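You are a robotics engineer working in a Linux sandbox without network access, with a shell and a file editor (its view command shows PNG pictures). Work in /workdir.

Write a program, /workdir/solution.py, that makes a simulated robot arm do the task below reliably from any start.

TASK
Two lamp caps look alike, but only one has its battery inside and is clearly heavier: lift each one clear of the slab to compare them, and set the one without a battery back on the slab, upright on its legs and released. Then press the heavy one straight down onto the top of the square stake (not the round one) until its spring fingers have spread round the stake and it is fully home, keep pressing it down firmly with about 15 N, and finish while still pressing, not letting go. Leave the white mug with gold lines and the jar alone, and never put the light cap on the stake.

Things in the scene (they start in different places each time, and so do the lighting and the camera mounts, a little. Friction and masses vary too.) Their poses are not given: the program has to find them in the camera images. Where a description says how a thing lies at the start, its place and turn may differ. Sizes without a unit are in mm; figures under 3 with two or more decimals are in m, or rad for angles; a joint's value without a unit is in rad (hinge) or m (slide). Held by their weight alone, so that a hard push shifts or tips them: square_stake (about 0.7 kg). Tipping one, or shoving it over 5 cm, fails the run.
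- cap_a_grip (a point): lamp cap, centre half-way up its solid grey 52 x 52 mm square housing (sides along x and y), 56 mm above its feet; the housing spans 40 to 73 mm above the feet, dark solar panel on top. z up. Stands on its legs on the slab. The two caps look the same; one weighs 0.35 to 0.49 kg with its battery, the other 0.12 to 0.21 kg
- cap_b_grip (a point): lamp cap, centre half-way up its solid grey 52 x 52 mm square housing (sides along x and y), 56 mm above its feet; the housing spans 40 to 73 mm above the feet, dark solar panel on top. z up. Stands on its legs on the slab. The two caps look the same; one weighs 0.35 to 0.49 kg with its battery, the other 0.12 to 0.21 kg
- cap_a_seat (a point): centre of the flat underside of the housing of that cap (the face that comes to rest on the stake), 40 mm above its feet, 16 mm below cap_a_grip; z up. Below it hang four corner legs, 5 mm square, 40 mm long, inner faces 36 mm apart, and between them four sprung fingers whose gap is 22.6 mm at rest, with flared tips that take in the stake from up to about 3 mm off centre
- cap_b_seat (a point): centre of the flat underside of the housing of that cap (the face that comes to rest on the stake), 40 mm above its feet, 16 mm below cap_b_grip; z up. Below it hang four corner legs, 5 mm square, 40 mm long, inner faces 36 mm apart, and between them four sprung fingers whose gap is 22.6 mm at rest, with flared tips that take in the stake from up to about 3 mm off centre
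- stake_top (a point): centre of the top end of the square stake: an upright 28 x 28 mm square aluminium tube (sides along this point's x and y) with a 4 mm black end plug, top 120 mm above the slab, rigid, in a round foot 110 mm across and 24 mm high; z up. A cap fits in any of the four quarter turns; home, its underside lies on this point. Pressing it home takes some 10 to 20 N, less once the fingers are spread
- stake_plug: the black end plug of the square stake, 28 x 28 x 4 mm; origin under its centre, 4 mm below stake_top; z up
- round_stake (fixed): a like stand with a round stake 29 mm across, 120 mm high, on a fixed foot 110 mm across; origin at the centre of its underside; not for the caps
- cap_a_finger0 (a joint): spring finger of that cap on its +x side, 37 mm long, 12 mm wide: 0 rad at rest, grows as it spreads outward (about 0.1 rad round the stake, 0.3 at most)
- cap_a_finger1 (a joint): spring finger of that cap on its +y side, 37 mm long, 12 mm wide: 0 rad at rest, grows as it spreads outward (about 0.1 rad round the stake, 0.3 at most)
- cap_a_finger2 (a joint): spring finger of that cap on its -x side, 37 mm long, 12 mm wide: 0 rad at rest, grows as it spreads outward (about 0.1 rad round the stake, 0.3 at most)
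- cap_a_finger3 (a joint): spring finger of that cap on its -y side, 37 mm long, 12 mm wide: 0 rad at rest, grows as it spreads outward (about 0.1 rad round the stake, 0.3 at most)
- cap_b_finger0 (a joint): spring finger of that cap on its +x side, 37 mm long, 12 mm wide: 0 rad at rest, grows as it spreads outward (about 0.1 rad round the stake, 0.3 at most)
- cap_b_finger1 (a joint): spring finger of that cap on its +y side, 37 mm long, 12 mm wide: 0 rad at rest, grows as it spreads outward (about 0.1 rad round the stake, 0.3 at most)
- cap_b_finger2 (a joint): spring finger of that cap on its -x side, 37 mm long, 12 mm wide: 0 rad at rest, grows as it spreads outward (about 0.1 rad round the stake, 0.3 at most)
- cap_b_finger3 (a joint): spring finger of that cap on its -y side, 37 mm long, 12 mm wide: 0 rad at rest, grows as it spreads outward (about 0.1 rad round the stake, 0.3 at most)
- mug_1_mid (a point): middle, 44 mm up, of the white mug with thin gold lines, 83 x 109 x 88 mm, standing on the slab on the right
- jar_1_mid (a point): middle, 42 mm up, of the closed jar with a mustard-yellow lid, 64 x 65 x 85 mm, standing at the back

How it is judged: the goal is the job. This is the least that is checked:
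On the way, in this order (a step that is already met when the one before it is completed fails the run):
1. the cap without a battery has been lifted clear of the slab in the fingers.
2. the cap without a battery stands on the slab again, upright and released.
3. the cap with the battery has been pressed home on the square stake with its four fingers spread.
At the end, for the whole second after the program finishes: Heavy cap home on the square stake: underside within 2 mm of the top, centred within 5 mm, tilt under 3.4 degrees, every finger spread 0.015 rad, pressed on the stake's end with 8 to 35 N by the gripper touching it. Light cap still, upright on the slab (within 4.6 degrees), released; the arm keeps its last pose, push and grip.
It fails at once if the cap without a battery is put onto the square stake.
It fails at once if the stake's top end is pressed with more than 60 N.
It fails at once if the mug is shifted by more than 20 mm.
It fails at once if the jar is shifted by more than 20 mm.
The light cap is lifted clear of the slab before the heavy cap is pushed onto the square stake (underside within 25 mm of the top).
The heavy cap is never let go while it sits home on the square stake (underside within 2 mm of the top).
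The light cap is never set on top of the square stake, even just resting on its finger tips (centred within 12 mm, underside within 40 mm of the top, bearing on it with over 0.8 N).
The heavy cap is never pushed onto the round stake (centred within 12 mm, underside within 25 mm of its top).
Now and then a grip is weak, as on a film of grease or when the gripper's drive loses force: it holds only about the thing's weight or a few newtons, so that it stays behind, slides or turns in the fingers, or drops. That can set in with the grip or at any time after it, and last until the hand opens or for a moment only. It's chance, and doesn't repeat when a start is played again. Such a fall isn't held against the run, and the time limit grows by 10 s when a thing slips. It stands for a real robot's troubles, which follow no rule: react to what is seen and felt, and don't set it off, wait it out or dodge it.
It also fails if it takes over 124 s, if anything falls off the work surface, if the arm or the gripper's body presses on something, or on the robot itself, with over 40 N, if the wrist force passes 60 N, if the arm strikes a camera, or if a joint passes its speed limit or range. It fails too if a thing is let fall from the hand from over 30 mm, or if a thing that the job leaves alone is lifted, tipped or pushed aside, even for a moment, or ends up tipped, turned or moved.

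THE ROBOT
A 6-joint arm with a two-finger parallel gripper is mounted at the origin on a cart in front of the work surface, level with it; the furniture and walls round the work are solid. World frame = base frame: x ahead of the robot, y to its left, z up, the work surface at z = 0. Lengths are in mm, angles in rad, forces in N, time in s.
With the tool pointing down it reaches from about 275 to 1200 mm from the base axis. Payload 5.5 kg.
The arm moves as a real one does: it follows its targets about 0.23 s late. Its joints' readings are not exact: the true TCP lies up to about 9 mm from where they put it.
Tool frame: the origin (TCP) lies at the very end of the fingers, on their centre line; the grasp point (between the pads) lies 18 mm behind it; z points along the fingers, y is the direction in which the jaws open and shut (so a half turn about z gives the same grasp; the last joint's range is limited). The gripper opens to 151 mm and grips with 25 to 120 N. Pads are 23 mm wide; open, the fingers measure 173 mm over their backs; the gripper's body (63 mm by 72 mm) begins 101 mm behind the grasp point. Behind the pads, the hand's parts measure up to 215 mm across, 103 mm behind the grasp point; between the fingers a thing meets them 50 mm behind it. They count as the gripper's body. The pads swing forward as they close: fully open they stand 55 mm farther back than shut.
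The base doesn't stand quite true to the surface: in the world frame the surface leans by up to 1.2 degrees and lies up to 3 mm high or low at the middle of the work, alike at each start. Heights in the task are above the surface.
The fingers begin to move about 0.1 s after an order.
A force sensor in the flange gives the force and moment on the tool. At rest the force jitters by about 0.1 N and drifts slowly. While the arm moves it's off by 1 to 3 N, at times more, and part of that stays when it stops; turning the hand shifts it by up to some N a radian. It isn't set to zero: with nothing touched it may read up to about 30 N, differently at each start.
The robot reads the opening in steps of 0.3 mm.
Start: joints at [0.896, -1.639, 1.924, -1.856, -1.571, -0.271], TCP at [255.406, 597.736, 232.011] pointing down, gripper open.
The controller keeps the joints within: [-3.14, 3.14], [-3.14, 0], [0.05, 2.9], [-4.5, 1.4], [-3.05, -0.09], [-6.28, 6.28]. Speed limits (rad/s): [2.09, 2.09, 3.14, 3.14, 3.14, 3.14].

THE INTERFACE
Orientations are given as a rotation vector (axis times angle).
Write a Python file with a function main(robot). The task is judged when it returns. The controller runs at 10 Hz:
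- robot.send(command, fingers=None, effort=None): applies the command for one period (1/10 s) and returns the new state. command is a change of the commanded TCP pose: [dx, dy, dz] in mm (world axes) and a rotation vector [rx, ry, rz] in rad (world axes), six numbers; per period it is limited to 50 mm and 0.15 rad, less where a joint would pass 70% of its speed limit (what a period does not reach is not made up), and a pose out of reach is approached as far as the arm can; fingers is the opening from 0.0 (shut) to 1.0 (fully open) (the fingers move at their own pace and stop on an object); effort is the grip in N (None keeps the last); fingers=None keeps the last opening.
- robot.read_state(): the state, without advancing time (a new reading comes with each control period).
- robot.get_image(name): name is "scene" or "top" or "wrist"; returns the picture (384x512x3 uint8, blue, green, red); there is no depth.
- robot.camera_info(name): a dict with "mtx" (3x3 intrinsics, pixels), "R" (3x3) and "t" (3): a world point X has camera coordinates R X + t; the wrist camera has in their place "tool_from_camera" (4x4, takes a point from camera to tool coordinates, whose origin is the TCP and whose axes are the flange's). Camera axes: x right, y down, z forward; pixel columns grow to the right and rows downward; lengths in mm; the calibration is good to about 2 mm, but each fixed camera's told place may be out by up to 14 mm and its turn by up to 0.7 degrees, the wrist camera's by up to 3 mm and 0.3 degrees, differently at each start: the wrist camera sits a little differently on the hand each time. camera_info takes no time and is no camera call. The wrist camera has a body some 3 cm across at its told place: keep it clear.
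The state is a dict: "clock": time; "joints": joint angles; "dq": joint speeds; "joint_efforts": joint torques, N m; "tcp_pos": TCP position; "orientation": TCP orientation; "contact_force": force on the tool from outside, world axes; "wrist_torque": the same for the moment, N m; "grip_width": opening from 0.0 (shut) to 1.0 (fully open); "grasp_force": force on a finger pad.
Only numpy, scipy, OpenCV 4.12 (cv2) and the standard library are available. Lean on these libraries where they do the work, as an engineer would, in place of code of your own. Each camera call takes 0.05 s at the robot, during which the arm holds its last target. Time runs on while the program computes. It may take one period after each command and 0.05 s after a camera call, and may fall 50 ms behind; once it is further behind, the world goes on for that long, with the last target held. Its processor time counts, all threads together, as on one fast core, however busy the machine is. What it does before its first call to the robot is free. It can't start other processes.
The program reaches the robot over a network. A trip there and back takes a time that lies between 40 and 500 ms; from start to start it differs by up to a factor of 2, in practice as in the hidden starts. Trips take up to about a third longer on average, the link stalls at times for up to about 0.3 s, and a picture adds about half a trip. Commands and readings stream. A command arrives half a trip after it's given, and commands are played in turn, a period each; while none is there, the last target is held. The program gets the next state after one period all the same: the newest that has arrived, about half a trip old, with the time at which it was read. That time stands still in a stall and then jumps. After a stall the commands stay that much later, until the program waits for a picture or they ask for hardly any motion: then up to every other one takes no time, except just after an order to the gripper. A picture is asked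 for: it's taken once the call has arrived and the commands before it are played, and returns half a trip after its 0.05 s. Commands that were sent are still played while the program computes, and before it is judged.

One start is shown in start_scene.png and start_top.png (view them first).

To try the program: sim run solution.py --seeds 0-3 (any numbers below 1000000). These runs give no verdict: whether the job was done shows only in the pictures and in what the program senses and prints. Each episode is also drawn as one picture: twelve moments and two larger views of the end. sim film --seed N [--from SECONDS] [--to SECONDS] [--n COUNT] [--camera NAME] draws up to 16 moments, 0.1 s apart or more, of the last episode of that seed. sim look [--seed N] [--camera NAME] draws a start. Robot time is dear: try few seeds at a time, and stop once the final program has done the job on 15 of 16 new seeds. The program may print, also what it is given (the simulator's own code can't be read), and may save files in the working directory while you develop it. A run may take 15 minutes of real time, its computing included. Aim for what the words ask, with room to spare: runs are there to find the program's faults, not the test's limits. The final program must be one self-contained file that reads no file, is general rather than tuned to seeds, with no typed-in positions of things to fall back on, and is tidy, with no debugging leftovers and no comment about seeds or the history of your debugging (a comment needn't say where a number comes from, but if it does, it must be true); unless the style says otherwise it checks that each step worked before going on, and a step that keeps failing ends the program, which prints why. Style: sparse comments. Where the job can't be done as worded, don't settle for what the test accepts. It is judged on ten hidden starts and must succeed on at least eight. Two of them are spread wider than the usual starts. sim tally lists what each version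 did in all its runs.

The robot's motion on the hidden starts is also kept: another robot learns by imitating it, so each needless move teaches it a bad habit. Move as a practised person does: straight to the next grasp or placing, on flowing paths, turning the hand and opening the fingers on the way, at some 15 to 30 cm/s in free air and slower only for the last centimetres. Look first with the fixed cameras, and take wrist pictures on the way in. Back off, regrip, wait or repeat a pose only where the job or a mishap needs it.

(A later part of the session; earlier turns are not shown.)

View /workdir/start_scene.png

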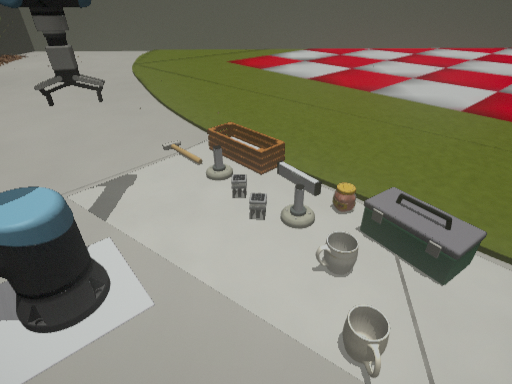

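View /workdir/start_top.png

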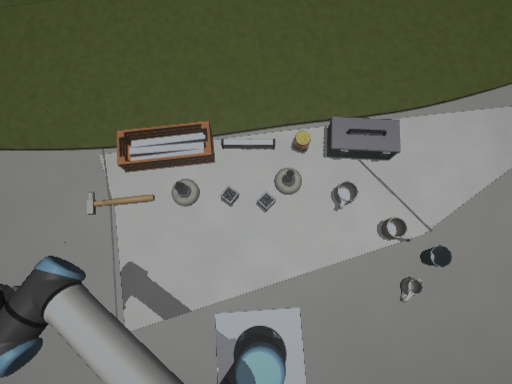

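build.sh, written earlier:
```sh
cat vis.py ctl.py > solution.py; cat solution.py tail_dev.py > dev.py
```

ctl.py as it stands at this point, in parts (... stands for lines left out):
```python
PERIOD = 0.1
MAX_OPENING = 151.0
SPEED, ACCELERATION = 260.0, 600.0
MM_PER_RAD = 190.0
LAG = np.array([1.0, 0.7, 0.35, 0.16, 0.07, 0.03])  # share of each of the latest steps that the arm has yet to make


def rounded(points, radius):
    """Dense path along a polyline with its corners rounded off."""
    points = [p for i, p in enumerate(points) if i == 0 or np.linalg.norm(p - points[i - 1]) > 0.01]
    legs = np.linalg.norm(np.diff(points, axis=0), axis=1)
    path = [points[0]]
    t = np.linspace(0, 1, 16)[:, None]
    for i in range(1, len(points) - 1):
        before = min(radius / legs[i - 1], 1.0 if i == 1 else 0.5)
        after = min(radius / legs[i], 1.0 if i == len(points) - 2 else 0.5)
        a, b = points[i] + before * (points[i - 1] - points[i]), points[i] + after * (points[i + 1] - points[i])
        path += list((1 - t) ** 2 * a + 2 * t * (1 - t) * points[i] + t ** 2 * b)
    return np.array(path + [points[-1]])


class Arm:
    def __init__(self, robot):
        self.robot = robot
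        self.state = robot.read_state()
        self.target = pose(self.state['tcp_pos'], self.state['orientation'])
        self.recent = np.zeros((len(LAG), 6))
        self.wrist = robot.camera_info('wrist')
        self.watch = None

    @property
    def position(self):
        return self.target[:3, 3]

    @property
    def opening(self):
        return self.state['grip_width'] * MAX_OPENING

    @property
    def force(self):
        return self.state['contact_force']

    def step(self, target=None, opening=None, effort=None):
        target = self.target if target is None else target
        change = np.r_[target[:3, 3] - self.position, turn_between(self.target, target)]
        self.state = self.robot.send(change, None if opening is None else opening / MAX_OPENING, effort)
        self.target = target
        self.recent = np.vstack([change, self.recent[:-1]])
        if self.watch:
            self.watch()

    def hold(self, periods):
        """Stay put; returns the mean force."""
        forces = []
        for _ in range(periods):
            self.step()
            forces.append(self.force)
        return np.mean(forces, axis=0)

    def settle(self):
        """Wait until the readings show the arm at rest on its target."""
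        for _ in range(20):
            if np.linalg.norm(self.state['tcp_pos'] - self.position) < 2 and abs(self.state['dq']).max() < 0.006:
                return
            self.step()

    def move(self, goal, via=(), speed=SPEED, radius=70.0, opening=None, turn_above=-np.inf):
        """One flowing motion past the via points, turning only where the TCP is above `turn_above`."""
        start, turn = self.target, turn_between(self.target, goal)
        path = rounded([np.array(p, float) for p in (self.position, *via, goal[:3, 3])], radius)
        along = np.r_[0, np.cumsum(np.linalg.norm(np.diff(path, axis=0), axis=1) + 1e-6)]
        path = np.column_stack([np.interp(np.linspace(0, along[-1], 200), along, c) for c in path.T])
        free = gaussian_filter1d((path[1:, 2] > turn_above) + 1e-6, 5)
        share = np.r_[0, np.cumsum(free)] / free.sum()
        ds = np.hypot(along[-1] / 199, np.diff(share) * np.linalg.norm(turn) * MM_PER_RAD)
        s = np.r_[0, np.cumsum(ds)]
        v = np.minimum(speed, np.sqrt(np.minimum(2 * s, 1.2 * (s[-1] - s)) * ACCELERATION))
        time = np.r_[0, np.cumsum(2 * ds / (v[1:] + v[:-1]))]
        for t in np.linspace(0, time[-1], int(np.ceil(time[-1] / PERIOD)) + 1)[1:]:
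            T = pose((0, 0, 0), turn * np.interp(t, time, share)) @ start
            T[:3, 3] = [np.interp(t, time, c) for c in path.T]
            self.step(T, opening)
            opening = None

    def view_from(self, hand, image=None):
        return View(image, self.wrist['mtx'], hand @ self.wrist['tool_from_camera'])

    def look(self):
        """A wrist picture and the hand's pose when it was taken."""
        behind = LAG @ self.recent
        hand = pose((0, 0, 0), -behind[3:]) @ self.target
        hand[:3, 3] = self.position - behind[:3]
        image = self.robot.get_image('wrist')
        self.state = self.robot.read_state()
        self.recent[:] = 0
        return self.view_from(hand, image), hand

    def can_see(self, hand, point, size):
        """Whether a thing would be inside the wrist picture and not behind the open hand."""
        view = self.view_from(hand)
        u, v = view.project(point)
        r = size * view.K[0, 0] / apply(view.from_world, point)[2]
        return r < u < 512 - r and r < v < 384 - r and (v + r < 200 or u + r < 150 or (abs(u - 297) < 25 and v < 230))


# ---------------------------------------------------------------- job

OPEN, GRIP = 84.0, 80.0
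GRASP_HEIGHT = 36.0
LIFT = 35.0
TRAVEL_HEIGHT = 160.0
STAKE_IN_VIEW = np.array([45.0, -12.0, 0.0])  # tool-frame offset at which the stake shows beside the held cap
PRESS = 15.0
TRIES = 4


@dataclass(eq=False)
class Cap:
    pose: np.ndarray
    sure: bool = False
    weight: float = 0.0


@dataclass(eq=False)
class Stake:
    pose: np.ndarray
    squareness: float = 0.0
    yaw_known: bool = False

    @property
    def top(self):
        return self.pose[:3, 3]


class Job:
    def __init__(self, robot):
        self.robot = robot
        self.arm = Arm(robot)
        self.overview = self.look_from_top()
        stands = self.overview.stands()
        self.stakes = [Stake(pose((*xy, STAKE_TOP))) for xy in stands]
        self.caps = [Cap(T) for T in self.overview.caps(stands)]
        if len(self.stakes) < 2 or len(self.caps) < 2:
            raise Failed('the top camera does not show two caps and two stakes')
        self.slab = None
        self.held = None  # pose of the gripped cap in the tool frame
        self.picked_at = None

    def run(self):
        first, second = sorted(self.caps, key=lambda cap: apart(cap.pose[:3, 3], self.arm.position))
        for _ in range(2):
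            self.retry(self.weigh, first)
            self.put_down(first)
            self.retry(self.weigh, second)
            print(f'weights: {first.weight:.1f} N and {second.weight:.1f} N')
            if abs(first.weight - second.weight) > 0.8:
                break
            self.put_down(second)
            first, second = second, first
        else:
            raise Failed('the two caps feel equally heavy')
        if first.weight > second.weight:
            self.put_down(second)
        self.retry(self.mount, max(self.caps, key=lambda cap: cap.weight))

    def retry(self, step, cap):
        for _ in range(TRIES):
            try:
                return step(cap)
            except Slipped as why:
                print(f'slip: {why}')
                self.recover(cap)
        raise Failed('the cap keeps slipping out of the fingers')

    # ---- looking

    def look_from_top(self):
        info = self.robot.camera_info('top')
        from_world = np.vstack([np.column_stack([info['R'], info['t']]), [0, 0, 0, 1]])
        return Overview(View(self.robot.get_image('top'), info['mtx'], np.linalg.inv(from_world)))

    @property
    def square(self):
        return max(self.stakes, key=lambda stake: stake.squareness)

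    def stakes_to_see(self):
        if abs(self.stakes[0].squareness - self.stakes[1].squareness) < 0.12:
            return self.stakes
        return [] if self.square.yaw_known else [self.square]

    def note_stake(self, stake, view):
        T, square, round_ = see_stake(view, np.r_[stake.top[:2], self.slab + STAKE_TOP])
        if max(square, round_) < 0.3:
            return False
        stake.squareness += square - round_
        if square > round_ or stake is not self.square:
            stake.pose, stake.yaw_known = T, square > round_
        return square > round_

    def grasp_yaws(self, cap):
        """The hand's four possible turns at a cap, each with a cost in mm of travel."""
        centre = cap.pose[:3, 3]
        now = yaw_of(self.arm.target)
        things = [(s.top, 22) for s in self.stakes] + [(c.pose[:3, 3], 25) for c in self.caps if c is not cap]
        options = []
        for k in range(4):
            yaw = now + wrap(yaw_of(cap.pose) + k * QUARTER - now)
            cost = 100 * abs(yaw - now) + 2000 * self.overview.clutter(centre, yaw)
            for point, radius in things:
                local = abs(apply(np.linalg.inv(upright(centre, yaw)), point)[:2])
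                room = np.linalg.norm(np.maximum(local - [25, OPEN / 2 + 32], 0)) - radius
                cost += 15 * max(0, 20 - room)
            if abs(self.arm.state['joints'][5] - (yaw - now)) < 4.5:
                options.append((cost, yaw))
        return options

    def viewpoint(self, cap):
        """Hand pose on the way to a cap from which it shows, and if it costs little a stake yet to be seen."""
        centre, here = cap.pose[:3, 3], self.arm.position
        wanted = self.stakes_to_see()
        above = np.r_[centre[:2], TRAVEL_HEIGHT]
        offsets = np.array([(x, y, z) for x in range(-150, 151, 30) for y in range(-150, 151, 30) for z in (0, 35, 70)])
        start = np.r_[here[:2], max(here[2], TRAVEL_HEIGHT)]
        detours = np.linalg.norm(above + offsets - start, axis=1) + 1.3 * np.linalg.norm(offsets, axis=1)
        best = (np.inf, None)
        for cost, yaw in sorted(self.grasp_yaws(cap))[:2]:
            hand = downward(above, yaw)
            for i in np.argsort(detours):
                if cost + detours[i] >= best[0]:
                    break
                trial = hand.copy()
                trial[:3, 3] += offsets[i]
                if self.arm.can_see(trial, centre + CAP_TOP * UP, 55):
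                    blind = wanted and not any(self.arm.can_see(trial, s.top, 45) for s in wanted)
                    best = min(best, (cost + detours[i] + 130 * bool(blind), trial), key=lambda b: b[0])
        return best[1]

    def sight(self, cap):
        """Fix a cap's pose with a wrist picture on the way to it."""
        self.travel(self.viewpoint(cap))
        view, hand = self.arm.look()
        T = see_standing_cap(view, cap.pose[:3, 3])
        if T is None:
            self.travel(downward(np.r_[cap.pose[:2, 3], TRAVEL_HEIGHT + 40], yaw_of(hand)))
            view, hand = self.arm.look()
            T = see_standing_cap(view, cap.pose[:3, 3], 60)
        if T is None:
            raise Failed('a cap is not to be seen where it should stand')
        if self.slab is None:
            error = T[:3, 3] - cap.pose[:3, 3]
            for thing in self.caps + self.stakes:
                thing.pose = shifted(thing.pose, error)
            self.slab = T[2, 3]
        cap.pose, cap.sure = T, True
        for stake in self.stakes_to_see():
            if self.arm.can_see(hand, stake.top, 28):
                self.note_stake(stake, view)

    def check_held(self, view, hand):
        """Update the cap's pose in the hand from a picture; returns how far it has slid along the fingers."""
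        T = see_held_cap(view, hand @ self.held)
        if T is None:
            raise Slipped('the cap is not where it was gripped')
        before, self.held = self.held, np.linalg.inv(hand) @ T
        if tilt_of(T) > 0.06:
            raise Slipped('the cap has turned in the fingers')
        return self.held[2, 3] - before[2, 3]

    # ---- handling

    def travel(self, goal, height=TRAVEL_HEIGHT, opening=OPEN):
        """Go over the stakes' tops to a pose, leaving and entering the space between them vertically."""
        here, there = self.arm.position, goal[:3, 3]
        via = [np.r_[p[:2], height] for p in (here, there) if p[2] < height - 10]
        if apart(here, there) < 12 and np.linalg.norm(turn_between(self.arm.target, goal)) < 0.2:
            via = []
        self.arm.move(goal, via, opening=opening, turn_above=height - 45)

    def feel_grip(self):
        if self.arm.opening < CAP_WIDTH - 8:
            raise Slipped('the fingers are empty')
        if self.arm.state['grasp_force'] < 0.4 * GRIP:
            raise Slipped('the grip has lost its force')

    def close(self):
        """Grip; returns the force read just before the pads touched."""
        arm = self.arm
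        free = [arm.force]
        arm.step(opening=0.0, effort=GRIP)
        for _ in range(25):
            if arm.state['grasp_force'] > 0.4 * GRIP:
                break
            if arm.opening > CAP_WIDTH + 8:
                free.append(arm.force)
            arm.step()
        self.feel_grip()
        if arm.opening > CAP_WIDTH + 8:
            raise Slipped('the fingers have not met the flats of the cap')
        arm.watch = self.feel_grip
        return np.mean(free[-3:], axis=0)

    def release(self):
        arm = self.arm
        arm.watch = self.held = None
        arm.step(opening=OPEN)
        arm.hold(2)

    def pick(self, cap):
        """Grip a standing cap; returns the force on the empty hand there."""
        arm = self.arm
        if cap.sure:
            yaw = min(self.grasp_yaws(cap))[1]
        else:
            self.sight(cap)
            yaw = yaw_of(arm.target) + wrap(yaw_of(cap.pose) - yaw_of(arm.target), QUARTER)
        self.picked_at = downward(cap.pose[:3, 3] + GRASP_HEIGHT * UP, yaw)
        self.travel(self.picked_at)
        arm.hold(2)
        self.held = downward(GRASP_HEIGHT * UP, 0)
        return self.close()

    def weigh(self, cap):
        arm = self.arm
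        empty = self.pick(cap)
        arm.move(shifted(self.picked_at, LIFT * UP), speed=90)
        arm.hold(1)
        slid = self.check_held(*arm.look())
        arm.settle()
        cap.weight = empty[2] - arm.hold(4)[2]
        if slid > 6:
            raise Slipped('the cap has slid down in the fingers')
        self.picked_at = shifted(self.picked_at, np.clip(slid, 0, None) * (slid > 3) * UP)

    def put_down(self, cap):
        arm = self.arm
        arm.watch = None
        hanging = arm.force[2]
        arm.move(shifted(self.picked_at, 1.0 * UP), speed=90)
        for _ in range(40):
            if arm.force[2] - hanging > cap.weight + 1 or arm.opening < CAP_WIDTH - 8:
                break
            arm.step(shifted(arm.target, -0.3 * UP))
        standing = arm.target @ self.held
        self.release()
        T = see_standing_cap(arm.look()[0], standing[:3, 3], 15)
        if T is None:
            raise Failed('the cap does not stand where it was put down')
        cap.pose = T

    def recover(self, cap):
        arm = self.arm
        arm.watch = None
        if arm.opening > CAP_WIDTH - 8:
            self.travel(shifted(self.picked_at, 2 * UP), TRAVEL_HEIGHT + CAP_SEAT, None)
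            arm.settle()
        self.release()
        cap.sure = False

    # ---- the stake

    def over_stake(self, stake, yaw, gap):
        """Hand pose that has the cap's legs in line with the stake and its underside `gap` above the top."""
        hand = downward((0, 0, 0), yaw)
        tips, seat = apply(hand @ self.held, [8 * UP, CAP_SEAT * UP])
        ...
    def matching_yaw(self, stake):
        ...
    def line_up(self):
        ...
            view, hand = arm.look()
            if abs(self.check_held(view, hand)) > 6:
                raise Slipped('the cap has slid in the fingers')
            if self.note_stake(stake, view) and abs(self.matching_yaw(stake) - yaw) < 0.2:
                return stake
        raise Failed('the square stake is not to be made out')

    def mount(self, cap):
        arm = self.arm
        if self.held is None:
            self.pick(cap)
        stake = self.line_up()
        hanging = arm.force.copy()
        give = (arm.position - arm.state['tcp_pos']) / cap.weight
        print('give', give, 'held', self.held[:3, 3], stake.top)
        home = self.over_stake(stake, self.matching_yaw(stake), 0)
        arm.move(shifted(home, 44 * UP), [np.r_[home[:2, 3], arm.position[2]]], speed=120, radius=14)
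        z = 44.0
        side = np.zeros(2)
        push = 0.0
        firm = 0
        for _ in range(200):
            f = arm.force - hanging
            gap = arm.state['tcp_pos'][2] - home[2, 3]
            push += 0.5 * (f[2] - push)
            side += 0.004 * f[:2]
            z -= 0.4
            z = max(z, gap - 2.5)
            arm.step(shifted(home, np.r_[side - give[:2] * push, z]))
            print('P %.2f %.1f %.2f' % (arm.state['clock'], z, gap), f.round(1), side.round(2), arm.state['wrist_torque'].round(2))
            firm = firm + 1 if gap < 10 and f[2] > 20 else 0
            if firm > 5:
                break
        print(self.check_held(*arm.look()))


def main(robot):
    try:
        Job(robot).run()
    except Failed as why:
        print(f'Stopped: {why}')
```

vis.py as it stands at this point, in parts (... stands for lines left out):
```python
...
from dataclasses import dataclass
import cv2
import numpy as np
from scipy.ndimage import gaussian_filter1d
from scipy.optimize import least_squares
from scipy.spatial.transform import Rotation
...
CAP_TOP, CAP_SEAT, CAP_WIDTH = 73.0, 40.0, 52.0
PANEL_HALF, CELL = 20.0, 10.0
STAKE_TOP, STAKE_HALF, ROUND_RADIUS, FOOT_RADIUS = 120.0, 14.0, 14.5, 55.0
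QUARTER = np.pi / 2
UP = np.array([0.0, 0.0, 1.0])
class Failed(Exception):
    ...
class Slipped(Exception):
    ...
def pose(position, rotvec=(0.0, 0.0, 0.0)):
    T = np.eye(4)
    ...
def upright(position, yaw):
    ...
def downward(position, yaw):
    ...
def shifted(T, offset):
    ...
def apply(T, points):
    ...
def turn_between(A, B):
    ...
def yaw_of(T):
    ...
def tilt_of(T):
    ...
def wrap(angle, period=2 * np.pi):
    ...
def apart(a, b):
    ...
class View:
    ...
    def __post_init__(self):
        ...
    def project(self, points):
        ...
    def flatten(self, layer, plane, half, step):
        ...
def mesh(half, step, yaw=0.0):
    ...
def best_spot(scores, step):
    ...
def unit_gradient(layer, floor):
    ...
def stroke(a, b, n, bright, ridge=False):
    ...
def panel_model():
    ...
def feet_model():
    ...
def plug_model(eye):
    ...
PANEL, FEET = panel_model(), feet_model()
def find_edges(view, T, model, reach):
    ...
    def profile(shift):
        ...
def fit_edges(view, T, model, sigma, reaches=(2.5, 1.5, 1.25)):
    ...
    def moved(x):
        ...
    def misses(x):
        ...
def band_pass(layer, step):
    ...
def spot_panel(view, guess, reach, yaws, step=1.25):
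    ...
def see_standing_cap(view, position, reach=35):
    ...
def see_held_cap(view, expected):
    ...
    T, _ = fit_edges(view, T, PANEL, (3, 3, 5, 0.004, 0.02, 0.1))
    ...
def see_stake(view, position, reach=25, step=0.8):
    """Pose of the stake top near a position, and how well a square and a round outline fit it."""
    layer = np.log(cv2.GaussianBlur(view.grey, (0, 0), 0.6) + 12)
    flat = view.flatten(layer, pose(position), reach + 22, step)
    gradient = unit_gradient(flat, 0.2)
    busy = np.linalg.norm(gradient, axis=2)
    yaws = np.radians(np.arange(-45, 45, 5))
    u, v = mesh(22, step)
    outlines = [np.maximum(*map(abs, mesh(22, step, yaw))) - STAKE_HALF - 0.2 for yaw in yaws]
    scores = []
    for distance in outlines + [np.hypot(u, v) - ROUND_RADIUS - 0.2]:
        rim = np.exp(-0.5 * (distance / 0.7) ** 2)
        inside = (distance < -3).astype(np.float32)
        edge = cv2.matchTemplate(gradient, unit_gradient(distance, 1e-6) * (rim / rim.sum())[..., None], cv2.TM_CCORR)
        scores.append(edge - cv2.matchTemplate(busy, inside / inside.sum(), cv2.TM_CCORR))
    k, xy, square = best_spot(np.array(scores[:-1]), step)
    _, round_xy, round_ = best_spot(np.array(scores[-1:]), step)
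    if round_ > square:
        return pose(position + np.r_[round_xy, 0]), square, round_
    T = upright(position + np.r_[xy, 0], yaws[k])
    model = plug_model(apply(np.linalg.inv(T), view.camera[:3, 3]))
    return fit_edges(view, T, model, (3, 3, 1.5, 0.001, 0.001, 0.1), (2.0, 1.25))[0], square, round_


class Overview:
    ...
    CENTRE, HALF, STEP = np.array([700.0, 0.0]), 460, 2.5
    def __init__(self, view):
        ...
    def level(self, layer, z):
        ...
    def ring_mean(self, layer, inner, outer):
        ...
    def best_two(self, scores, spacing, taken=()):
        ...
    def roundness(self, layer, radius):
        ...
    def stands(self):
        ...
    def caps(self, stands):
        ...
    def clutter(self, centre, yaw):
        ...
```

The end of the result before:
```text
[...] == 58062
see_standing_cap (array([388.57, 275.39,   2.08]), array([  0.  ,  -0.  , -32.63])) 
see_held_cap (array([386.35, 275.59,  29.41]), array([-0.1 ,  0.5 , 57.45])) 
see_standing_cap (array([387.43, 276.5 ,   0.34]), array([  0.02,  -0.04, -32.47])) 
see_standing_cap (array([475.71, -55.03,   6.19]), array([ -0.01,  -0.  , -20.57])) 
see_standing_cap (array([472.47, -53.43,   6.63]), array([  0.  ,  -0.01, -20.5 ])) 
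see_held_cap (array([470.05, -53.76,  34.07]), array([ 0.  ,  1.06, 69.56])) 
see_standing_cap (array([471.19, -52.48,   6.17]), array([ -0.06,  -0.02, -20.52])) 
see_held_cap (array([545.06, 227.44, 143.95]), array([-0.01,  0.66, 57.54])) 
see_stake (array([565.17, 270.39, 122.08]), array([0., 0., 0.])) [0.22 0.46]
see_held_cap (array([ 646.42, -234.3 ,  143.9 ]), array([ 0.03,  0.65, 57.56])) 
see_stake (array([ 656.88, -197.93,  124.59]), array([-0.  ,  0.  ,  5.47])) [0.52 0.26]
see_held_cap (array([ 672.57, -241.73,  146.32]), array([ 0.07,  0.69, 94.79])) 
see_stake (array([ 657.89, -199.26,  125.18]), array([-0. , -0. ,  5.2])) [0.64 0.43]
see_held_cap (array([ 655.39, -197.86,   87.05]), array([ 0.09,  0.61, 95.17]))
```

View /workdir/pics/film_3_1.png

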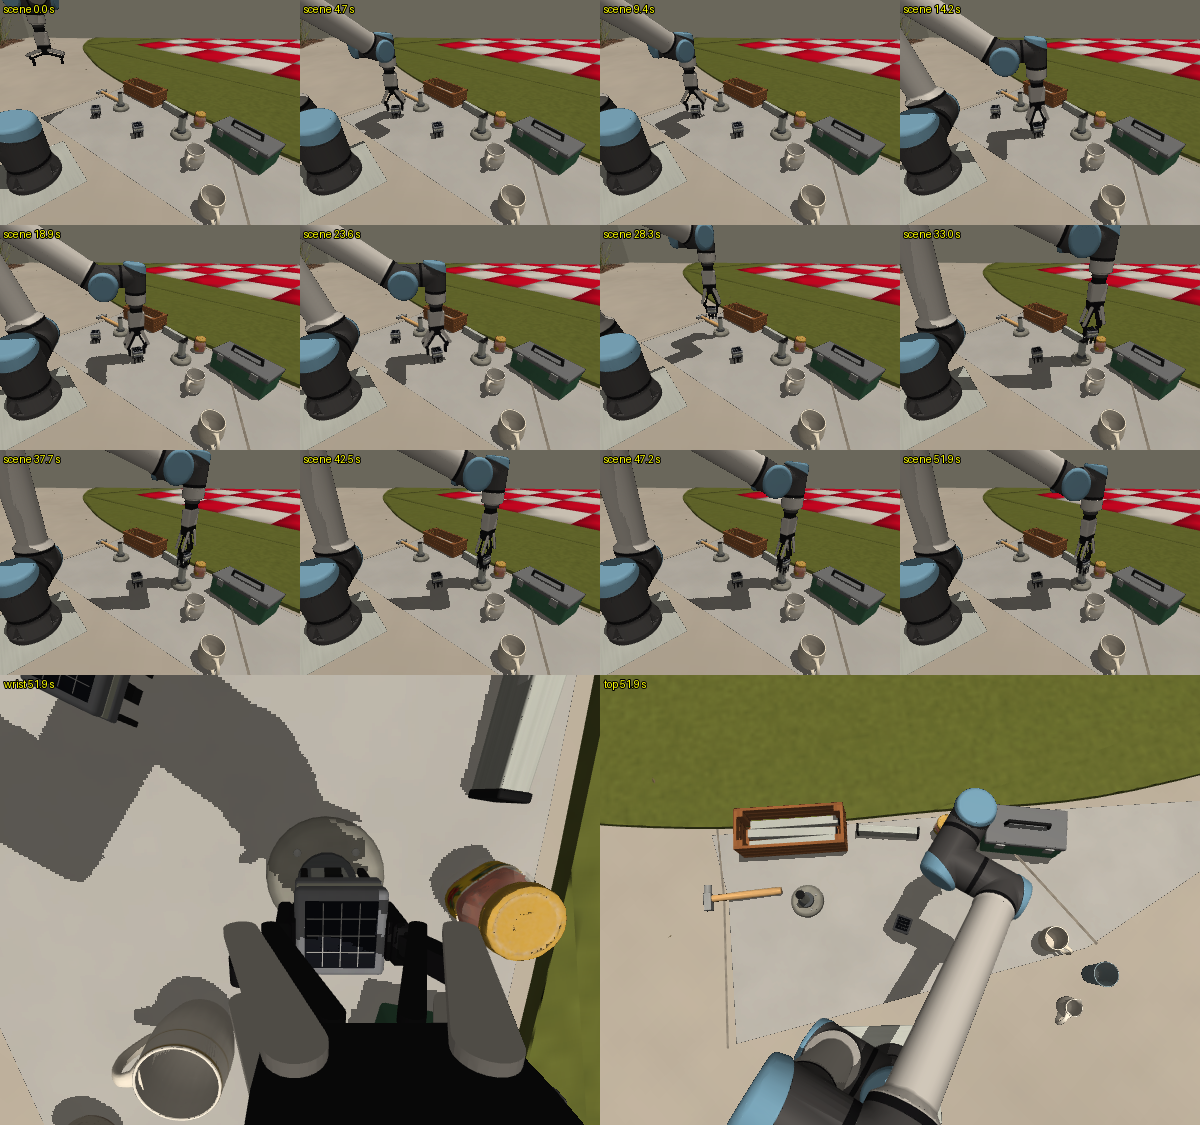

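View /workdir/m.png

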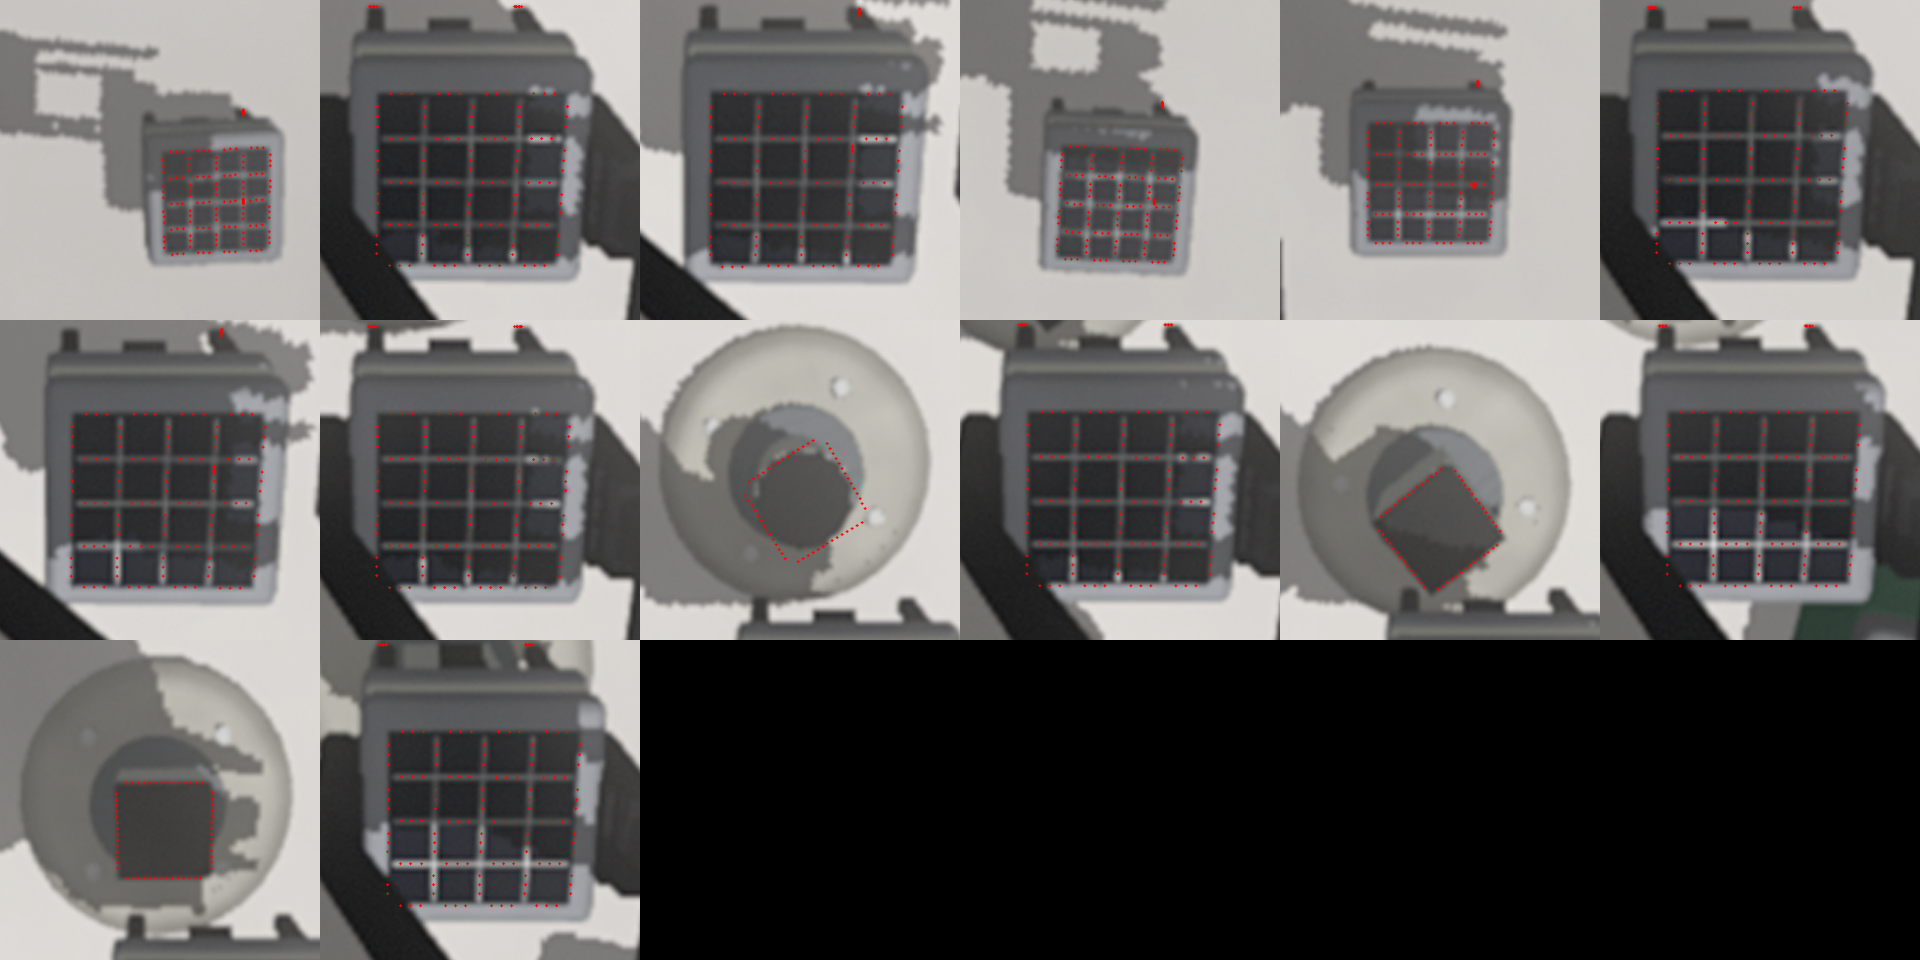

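```bash
cd /workdir; python3 - <<'E'
s=open('ctl.py').read()
def rep(a,b):
    global s
    assert s.count(a)==1,a
    s=s.replace(a,b)
def between(a,b,new):
    global s
    i=s.index(a);j=s.index(b,i);s=s[:i]+new+s[j:]
rep("\n\n\ndef rounded","""
GIVE = 0.095  # mm that the arm yields, upward and outward alike, per N pushing up on the tool
HAND_OUTLINE = np.array([(155, 384), (155, 215), (215, 192), (245, 192), (245, 250), (350, 250), (350, 192), (480, 210),
                         (512, 384)], np.float32)  # the open hand in the wrist picture


def rounded""")
rep("        return r < u < 512 - r and r < v < 384 - r and (v + r < 200 or u + r < 150 or (abs(u - 297) < 25 and v < 230))",
"        return r < u < 512 - r and r < v < 384 - r and cv2.pointPolygonTest(HAND_OUTLINE, (u, v), True) < -r")
rep("        self.wrist = robot.camera_info('wrist')\n","        info = robot.camera_info('wrist')\n        self.K, self.mount = info['mtx'], info['tool_from_camera']\n")
rep("View(image, self.wrist['mtx'], hand @ self.wrist['tool_from_camera'])","View(image, self.K, hand @ self.mount)")
rep("OPEN, GRIP = 84.0, 80.0","OPEN = 84.0\nLIGHT_GRIP, FIRM_GRIP = 35.0, 80.0")
rep("for z in (0, 35, 70)])","for z in (0, 40, 80)])")
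rep("centre + CAP_TOP * UP, 55)","centre + CAP_TOP * UP, 44)")
rep("s.top, 45) for s in wanted)","s.top, 42) for s in wanted)")
rep("130 * bool(blind)","250 * bool(blind)")
rep("""        T, square, round_ = see_stake(view, np.r_[stake.top[:2], self.slab + STAKE_TOP])
""","""        nearest = min((cap for cap in self.caps if cap.seen), key=lambda cap: apart(cap.pose[:3, 3], stake.top))
        T, square, round_ = see_stake(view, np.r_[stake.top[:2], nearest.pose[2, 3] + STAKE_TOP])
""")
rep("    sure: bool = False\n","    seen: bool = False\n    sure: bool = False\n")
rep("        self.slab = None\n","")
rep("        if self.slab is None:\n","        if not any(c.seen for c in self.caps):\n")
rep("            self.slab = T[2, 3]\n        cap.pose, cap.sure = T, True","        cap.pose, cap.seen, cap.sure = T, True, True")
between("    def check_held","    # ---- handling",'''    def check_held(self, view, hand):
        """Update the cap's pose in the hand from a picture; returns how far it has slid toward the fingertips."""
        T = see_held_cap(view, hand @ self.held)
        if T is None:
            raise Slipped('the cap is not where it was gripped')
        before, self.held = self.held, np.linalg.inv(hand) @ T
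        if tilt_of(T) > 0.06:
            raise Slipped('the cap has turned in the fingers')
        return self.held[2, 3] - before[2, 3]

    def true_up_camera(self):
        """The pads centre the cap, so any offset seen along their axis is an error of the camera's mount."""
        error = [0, apply(self.held, 56 * UP)[1], 0]
        self.arm.mount = shifted(self.arm.mount, -np.array(error))
        self.held = shifted(self.held, -np.array(error))

''')
rep("0.4 * GRIP:\n            raise","0.55 * LIGHT_GRIP:\n            raise")
rep("def close(self):","def close(self, effort):")
rep("effort=GRIP)","effort=effort)")
rep("> 0.4 * GRIP:","> 0.55 * LIGHT_GRIP:")
rep("def pick(self, cap):","def pick(self, cap, effort):")
rep("""        self.travel(self.picked_at)
        arm.hold(2)
""","""        if np.linalg.norm(self.picked_at - arm.target) > 3 or np.linalg.norm(turn_between(arm.target, self.picked_at)) > 0.05:
            self.travel(self.picked_at)
            arm.hold(2)
        else:
            self.picked_at = arm.target
""")
rep("return self.close()","return self.close(effort)")
between("    def weigh(","    # ---- the stake",'''    def weigh(self, cap):
        arm = self.arm
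        empty = self.pick(cap, LIGHT_GRIP)
        arm.move(shifted(self.picked_at, LIFT * UP), speed=100)
        arm.hold(1)
        if self.check_held(*arm.look()) > 5:
            raise Slipped('the cap has slid down in the fingers')
        self.true_up_camera()
        arm.settle()
        cap.weight = empty[2] - arm.hold(3)[2]

    def put_down(self, cap):
        arm = self.arm
        arm.watch = None
        slid = self.held[2, 3] - GRASP_HEIGHT
        self.travel(shifted(self.picked_at, (0.5 + max(slid - 2, 0)) * UP), TRAVEL_HEIGHT + 25, None)
        arm.hold(2)
        self.release()
        T = see_standing_cap(arm.look()[0], cap.pose[:3, 3], 15)
        if T is None:
            raise Failed('the cap does not stand where it was put down')
        cap.pose = T

    def recover(self, cap):
        self.put_down(cap)

''')
rep("        arm.step(opening=OPEN)\n        arm.hold(2)","        arm.step(opening=OPEN)\n        arm.hold(2)")
between("    def mount(","def main",'''    def mount(self, cap):
        arm = self.arm
        if self.held is None:
            self.pick(cap, FIRM_GRIP)
        arm.effort = FIRM_GRIP
        stake = self.line_up()
        hanging = arm.force.copy()
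        home = self.over_stake(stake, self.matching_yaw(stake), 0)
        print('held', self.held[:3, 3], stake.top)
        arm.move(shifted(home, 42 * UP), [np.r_[home[:2, 3], arm.position[2]]], speed=120, radius=16)
        arm.watch = None
        press = Press(arm, home, hanging, cap.weight)
        press.spread()
        press.seat()
        print(self.check_held(*arm.look()))


class Press:
    """Pushes the held cap down the stake. Heights count from the hand's expected pose with the cap home.

    The arm is a spring, so keeping the target within a set lead of the measured height bounds the force
    however late the readings are.
    """

    def __init__(self, arm, home, hanging, weight):
        self.arm, self.home, self.hanging, self.weight = arm, home, hanging, weight
        self.z = arm.position[2] - home[2, 3]
        self.side = np.zeros(2)
        base = arm.state['joints'][0]
        self.outward = np.array([np.cos(base), np.sin(base)])

    @property
    def height(self):
        return self.arm.state['tcp_pos'][2] - self.home[2, 3] + GIVE * self.weight

    @property
    def load(self):
        """Force with which the stake bears the cap."""
        return self.arm.force[2] - self.hanging[2]

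    def go(self, z):
        self.z = z
        sideways = (self.arm.force - self.hanging)[:2]
        if self.load > 1.5:
            self.side = np.clip(self.side + 0.006 * sideways, -3, 3)
        self.arm.step(shifted(self.home, np.r_[self.side - GIVE * self.load * self.outward, z]))
        print('P %.2f %.1f %.2f' % (self.arm.state['clock'], z, self.height), (self.arm.force - self.hanging).round(1), self.side.round(2), round(self.arm.opening,1), round(self.arm.state['grasp_force']))

    def creep(self, step, lead):
        self.go(min(self.z, max(self.z - step, self.height - lead)))

    def spread(self):
        peak = 0.0
        for _ in range(150):
            self.creep(0.7, 3.0 + 0.5 * GIVE * max(min(self.load, 15), 0))
            if self.load > peak:
                peak, peak_at = self.load, self.height
            if peak > 6 and self.load < 0.6 * peak and self.height < peak_at - 0.5:
                break
        start, end = self.z, self.height - 21.5
        print('drop', peak, peak_at, self.height)
        for t in np.linspace(0, np.pi, 10)[1:]:
            self.go(start + (end - start) * (1 - np.cos(t)) / 2)

    def seat(self):
        want = PRESS + self.weight
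        steady = 0
        for _ in range(200):
            if self.load < 0.5 * want:
                self.creep(0.3, GIVE * want + 0.3)
            else:
                self.go(self.z - 0.12 * GIVE * (want - self.load))
            steady = steady + 1 if abs(self.load - want) < 2 else 0
            if steady >= 4:
                print('home', self.height)
                return


''')
rep("def step(self, target=None, opening=None, effort=None):","def step(self, target=None, opening=None):")
rep("opening / MAX_OPENING, effort)","opening / MAX_OPENING, self.effort)")
rep("        self.watch = None\n\n    @property\n    def position","        self.effort = None\n        self.watch = None\n\n    @property\n    def position")
rep("        arm.step(opening=0.0, effort=effort)","        arm.effort = effort\n        arm.step(opening=0.0)")
open('ctl.py','w').write(s)
s=open('vis.py').read()
rep("(3, 3, 1.5, 0.001","(3, 3, 2.5, 0.001")
open('vis.py','w').write(s)
E
sh build.sh; sim run dev.py --seeds 2-5 > o.txt; grep -v '^    P' o.txt; grep -A200 '^seed 3: ' o.txt | head -90
```

```text
seed 2: ran (44.73 s, 0.23 s of it while the program computed)
  peaks (forces smoothed over 0.04 s; joint_speed as a share of its limit): {'wrist_N': 24.5, 'joint_speed': 0.31}
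  printed:
    weights: 1.9 N and 4.4 N
    held [ 0.757  0.036 33.85 ] [674.149 -93.722 125.051]
    drop 12.460169702247725 29.604806143741698 28.428255153239107
    0.00945829409774035
    key 399900
seed 3: ran (29.22 s, 0.24 s of it while the program computed)
  peaks (forces smoothed over 0.04 s; joint_speed as a share of its limit): {'wrist_N': 35.55, 'joint_speed': 0.25}
  printed:
    slip: the grip has lost its force
    weights: 4.0 N and 1.8 N
    Stopped: the square stake is not to be made out
    key 893227
seed 4: ran (47.38 s, 0.17 s of it while the program computed)
  peaks (forces smoothed over 0.04 s; joint_speed as a share of its limit): {'wrist_N': 24.04, 'joint_speed': 0.41}
  printed:
    weights: 1.9 N and 4.1 N
    held [ 0.013 -0.172 37.401] [652.257 -62.326 124.396]
    drop 12.957038974477388 27.28748901486433 25.670717322152296
    -0.2717858089453813
    key 89654
seed 5: ran (51.38 s, 0.11 s of it while the program computed)
  peaks (forces smoothed over 0.04 s; joint_speed as a share of its limit): {'wrist_N': 22.46, 'joint_speed': 0.3}
  printed:
    weights: 3.8 N and 2.0 N
    held [-0.624  0.099 36.846] [667.041 113.442 122.74 ]
    drop 12.524855872253754 28.139993656028345 26.21346103466113
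    0.32151762054229494
    key 831475
seed 2 drawn, picture: /workdir/pics/film_7_2.png
seed 3 drawn, picture: /workdir/pics/film_7_3.png
seed 4 drawn, picture: /workdir/pics/film_7_4.png
seed 5 drawn, picture: /workdir/pics/film_7_5.png
4 run
seed 3: ran (29.22 s, 0.24 s of it while the program computed)
  peaks (forces smoothed over 0.04 s; joint_speed as a share of its limit): {'wrist_N': 35.55, 'joint_speed': 0.25}
  printed:
    slip: the grip has lost its force
    weights: 4.0 N and 1.8 N
    Stopped: the square stake is not to be made out
    key 893227
seed 4: ran (47.38 s, 0.17 s of it while the program computed)
  peaks (forces smoothed over 0.04 s; joint_speed as a share of its limit): {'wrist_N': 24.04, 'joint_speed': 0.41}
  printed:
    weights: 1.9 N and 4.1 N
    held [ 0.013 -0.172 37.401] [652.257 -62.326 124.396]
    P 20.15 42.0 57.31 [0.2 0.6 1.1] [0. 0.] 50.3 92
    P 20.25 42.0 53.60 [0.  0.5 0.6] [0. 0.] 50.3 92
    P 20.35 42.0 49.13 [-0.4  0.3  0.3] [0. 0.] 50.3 92
    P 20.45 42.0 45.62 [0.4 0.3 0.2] [0. 0.] 50.3 92
    P 20.55 42.0 43.63 [ 0.1 -0.6  0.2] [0. 0.] 50.3 92
    P 20.65 41.3 42.70 [ 0.1 -0.2  0.2] [0. 0.] 50.3 92
    P 20.75 40.6 42.29 [ 0.  -0.2  0.1] [0. 0.] 50.3 92
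    P 20.85 39.9 42.11 [-0.  -0.3  0.4] [0. 0.] 50.3 92
    P 20.95 39.2 42.01 [-0.2 -0.   0.4] [0. 0.] 50.3 92
    P 21.05 39.0 41.73 [-0.1 -0.2  0.4] [0. 0.] 50.3 92
    P 21.15 38.7 41.24 [-0.4 -0.2  0.8] [0. 0.] 50.3 92
    P 21.25 38.2 40.64 [-0.1 -0.2  0.6] [0. 0.] 50.3 92
    P 21.35 37.6 39.99 [ 0.  -0.2  0.2] [0. 0.] 50.3 92
    P 21.45 37.0 39.48 [ 0.1 -0.2  0.3] [0. 0.] 50.3 92
    P 21.55 36.5 39.08 [-0.1  0.1  0.3] [0. 0.] 50.3 92
    P 21.65 36.1 38.68 [-0.   0.2  0.6] [0. 0.] 50.3 92
    P 21.75 35.7 38.19 [-0.1  0.2  0.7] [0. 0.] 50.3 92
    P 21.85 35.2 37.64 [-0.2  0.1  0.5] [0. 0.] 50.3 92
    P 21.95 34.6 37.08 [-0.2 -0.1  0.6] [0. 0.] 50.3 92
    P 22.05 34.1 36.59 [0.4 0.3 0.6] [0. 0.] 50.3 92
    P 22.15 33.6 36.14 [ 0.4 -0.   0.3] [0. 0.] 50.3 92
    P 22.25 33.1 35.68 [0.4 0.4 0.4] [0. 0.] 50.3 92
    P 22.35 32.7 35.19 [0.4 0.2 0.2] [0. 0.] 50.3 92
    P 22.45 32.2 34.66 [0.2 0.4 0. ] [0. 0.] 50.3 92
    P 22.55 31.7 34.15 [ 0.1 -0.1  0.3] [0. 0.] 50.3 92
    P 22.65 31.1 33.66 [ 0. -0.  0.] [0. 0.] 50.3 92
    P 22.74 30.7 33.24 [ 0.1 -0.1  0.3] [0. 0.] 50.3 92
    P 22.85 30.2 32.72 [-0.1 -0.1  0. ] [0. 0.] 50.3 92
    P 22.95 29.7 32.23 [ 0.4 -0.1  0. ] [0. 0.] 50.3 92
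    P 23.05 29.2 31.75 [ 0.3 -0.4  1. ] [0. 0.] 50.3 92
    P 23.15 28.7 31.33 [ 0.4 -0.9  1.8] [0. 0.] 50.3 92
    P 23.25 28.3 30.96 [ 0.7 -0.8  2.4] [ 0.   -0.01] 50.3 92
    P 23.35 27.8 30.57 [ 0.5 -0.9  3.4] [ 0.01 -0.01] 50.3 92
    P 23.45 27.4 30.17 [ 0.1 -0.8  4.8] [ 0.01 -0.02] 50.3 92
    P 23.55 26.9 29.75 [ 0.2 -0.3  5.4] [ 0.01 -0.02] 50.3 92
    P 23.65 26.5 29.34 [-0.  -0.4  5.8] [ 0.01 -0.02] 50.3 92
    P 23.75 26.1 28.96 [-0.  -0.4  6.7] [ 0.01 -0.02] 50.3 92
    P 23.85 25.6 28.59 [ 0.2 -0.5  7.6] [ 0.01 -0.03] 50.3 92
    P 23.95 25.2 28.23 [-0.1 -0.4  8.4] [ 0.01 -0.03] 50.3 93
    P 24.05 24.8 27.88 [-0.1 -0.1  9.9] [ 0.01 -0.03] 50.3 93
    P 24.15 24.4 27.59 [-0.5 -0.3 11.5] [ 0.01 -0.03] 50.3 93
    P 24.25 24.0 27.29 [-0.3 -0.3 13. ] [ 0.01 -0.03] 50.3 93
    P 24.35 23.7 26.94 [ 0.6 -0.7  9. ] [ 0.01 -0.04] 50.3 93
    P 24.45 23.5 26.29 [ 0.5 -0.3  8.6] [ 0.01 -0.04] 50.3 93
    P 24.55 22.9 25.67 [ 1.2 -0.7  5.3] [ 0.01 -0.04] 50.3 93
    drop 12.957038974477388 27.28748901486433 25.670717322152296
    P 24.65 22.3 25.06 [ 1.5 -0.6  4. ] [ 0.02 -0.05] 50.3 93
    P 24.75 20.7 24.61 [ 1.5 -0.8  3.7] [ 0.03 -0.05] 50.3 93
    P 24.85 18.2 24.26 [ 1.2 -0.6  3.9] [ 0.04 -0.06] 50.3 93
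    P 24.95 15.2 23.85 [ 0.7 -0.7  3.5] [ 0.04 -0.06] 50.3 93
    P 25.05 11.9 23.31 [ 0.7 -0.7  3.6] [ 0.05 -0.06] 50.3 93
    P 25.15 8.8 22.36 [ 0.6 -0.6  4. ] [ 0.05 -0.07] 50.3 93
    P 25.25 6.4 20.74 [ 0.2 -0.6  3.2] [ 0.06 -0.07] 50.3 92
    P 25.35 4.7 18.45 [ 0.8 -0.8  3.3] [ 0.06 -0.08] 50.3 92
    P 25.45 4.2 15.71 [ 0.4 -0.6  3.1] [ 0.06 -0.08] 50.3 92
    P 25.55 4.2 12.79 [ 0.6 -1.2  3.3] [ 0.06 -0.08] 50.3 92
    P 25.65 4.2 10.00 [ 0.9 -1.1  2.9] [ 0.07 -0.09] 50.3 92
    P 25.75 4.2 7.68 [ 0.5 -1.2  3.1] [ 0.07 -0.1 ] 50.3 92
    P 25.85 4.2 6.10 [ 1.  -1.1  3.2] [ 0.08 -0.1 ] 50.3 92
    P 25.95 4.0 5.23 [ 0.7 -0.9  3.4] [ 0.08 -0.11] 50.3 92
    P 26.05 3.7 4.84 [ 0.5 -0.6  3.1] [ 0.09 -0.12] 50.3 92
    P 26.15 3.4 4.64 [ 0.9 -0.6  3.3] [ 0.09 -0.12] 50.3 92
    P 26.25 3.1 4.56 [ 0.8 -0.5  3.3] [ 0.09 -0.12] 50.3 92
    P 26.35 2.8 4.46 [ 0.7 -0.6  2.9] [ 0.1  -0.13] 50.3 92
    P 26.45 2.5 4.29 [ 0.5 -0.8  3. ] [ 0.1  -0.13] 50.3 92
    P 26.54 2.2 4.07 [ 0.3 -0.8  3. ] [ 0.11 -0.14] 50.3 92
    P 26.65 2.0 3.78 [ 0.6 -0.9  3.1] [ 0.11 -0.14] 50.3 92
    P 26.75 1.7 3.49 [ 0.3 -0.8  3.2] [ 0.11 -0.15] 50.3 92
    P 26.85 1.4 3.20 [ 0.4 -0.6  3.1] [ 0.11 -0.15] 50.3 92
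    P 26.95 1.1 2.90 [ 0.3 -0.7  3.3] [ 0.12 -0.15] 50.3 92
    P 27.05 0.8 2.61 [ 0.3 -0.7  3.3] [ 0.12 -0.16] 50.3 92
    P 27.15 0.5 2.34 [ 0.5 -0.6  3.3] [ 0.12 -0.16] 50.3 92
    P 27.25 0.2 2.06 [ 0.8 -0.7  3.5] [ 0.12 -0.17] 50.3 92
    P 27.35 -0.0 1.78 [ 0.9 -0.8  3.8] [ 0.13 -0.17] 50.3 92
    P 27.45 -0.3 1.48 [ 0.7 -1.1  3.6] [ 0.13 -0.18] 50.3 92
    P 27.55 -0.6 1.20 [ 0.8 -0.9  3.6] [ 0.14 -0.18] 50.3 92
    P 27.65 -0.9 0.91 [ 0.6 -0.9  3.4] [ 0.14 -0.19] 50.3 92
    P 27.74 -1.2 0.66 [ 0.7 -1.   3.2] [ 0.14 -0.19] 50.3 92
```

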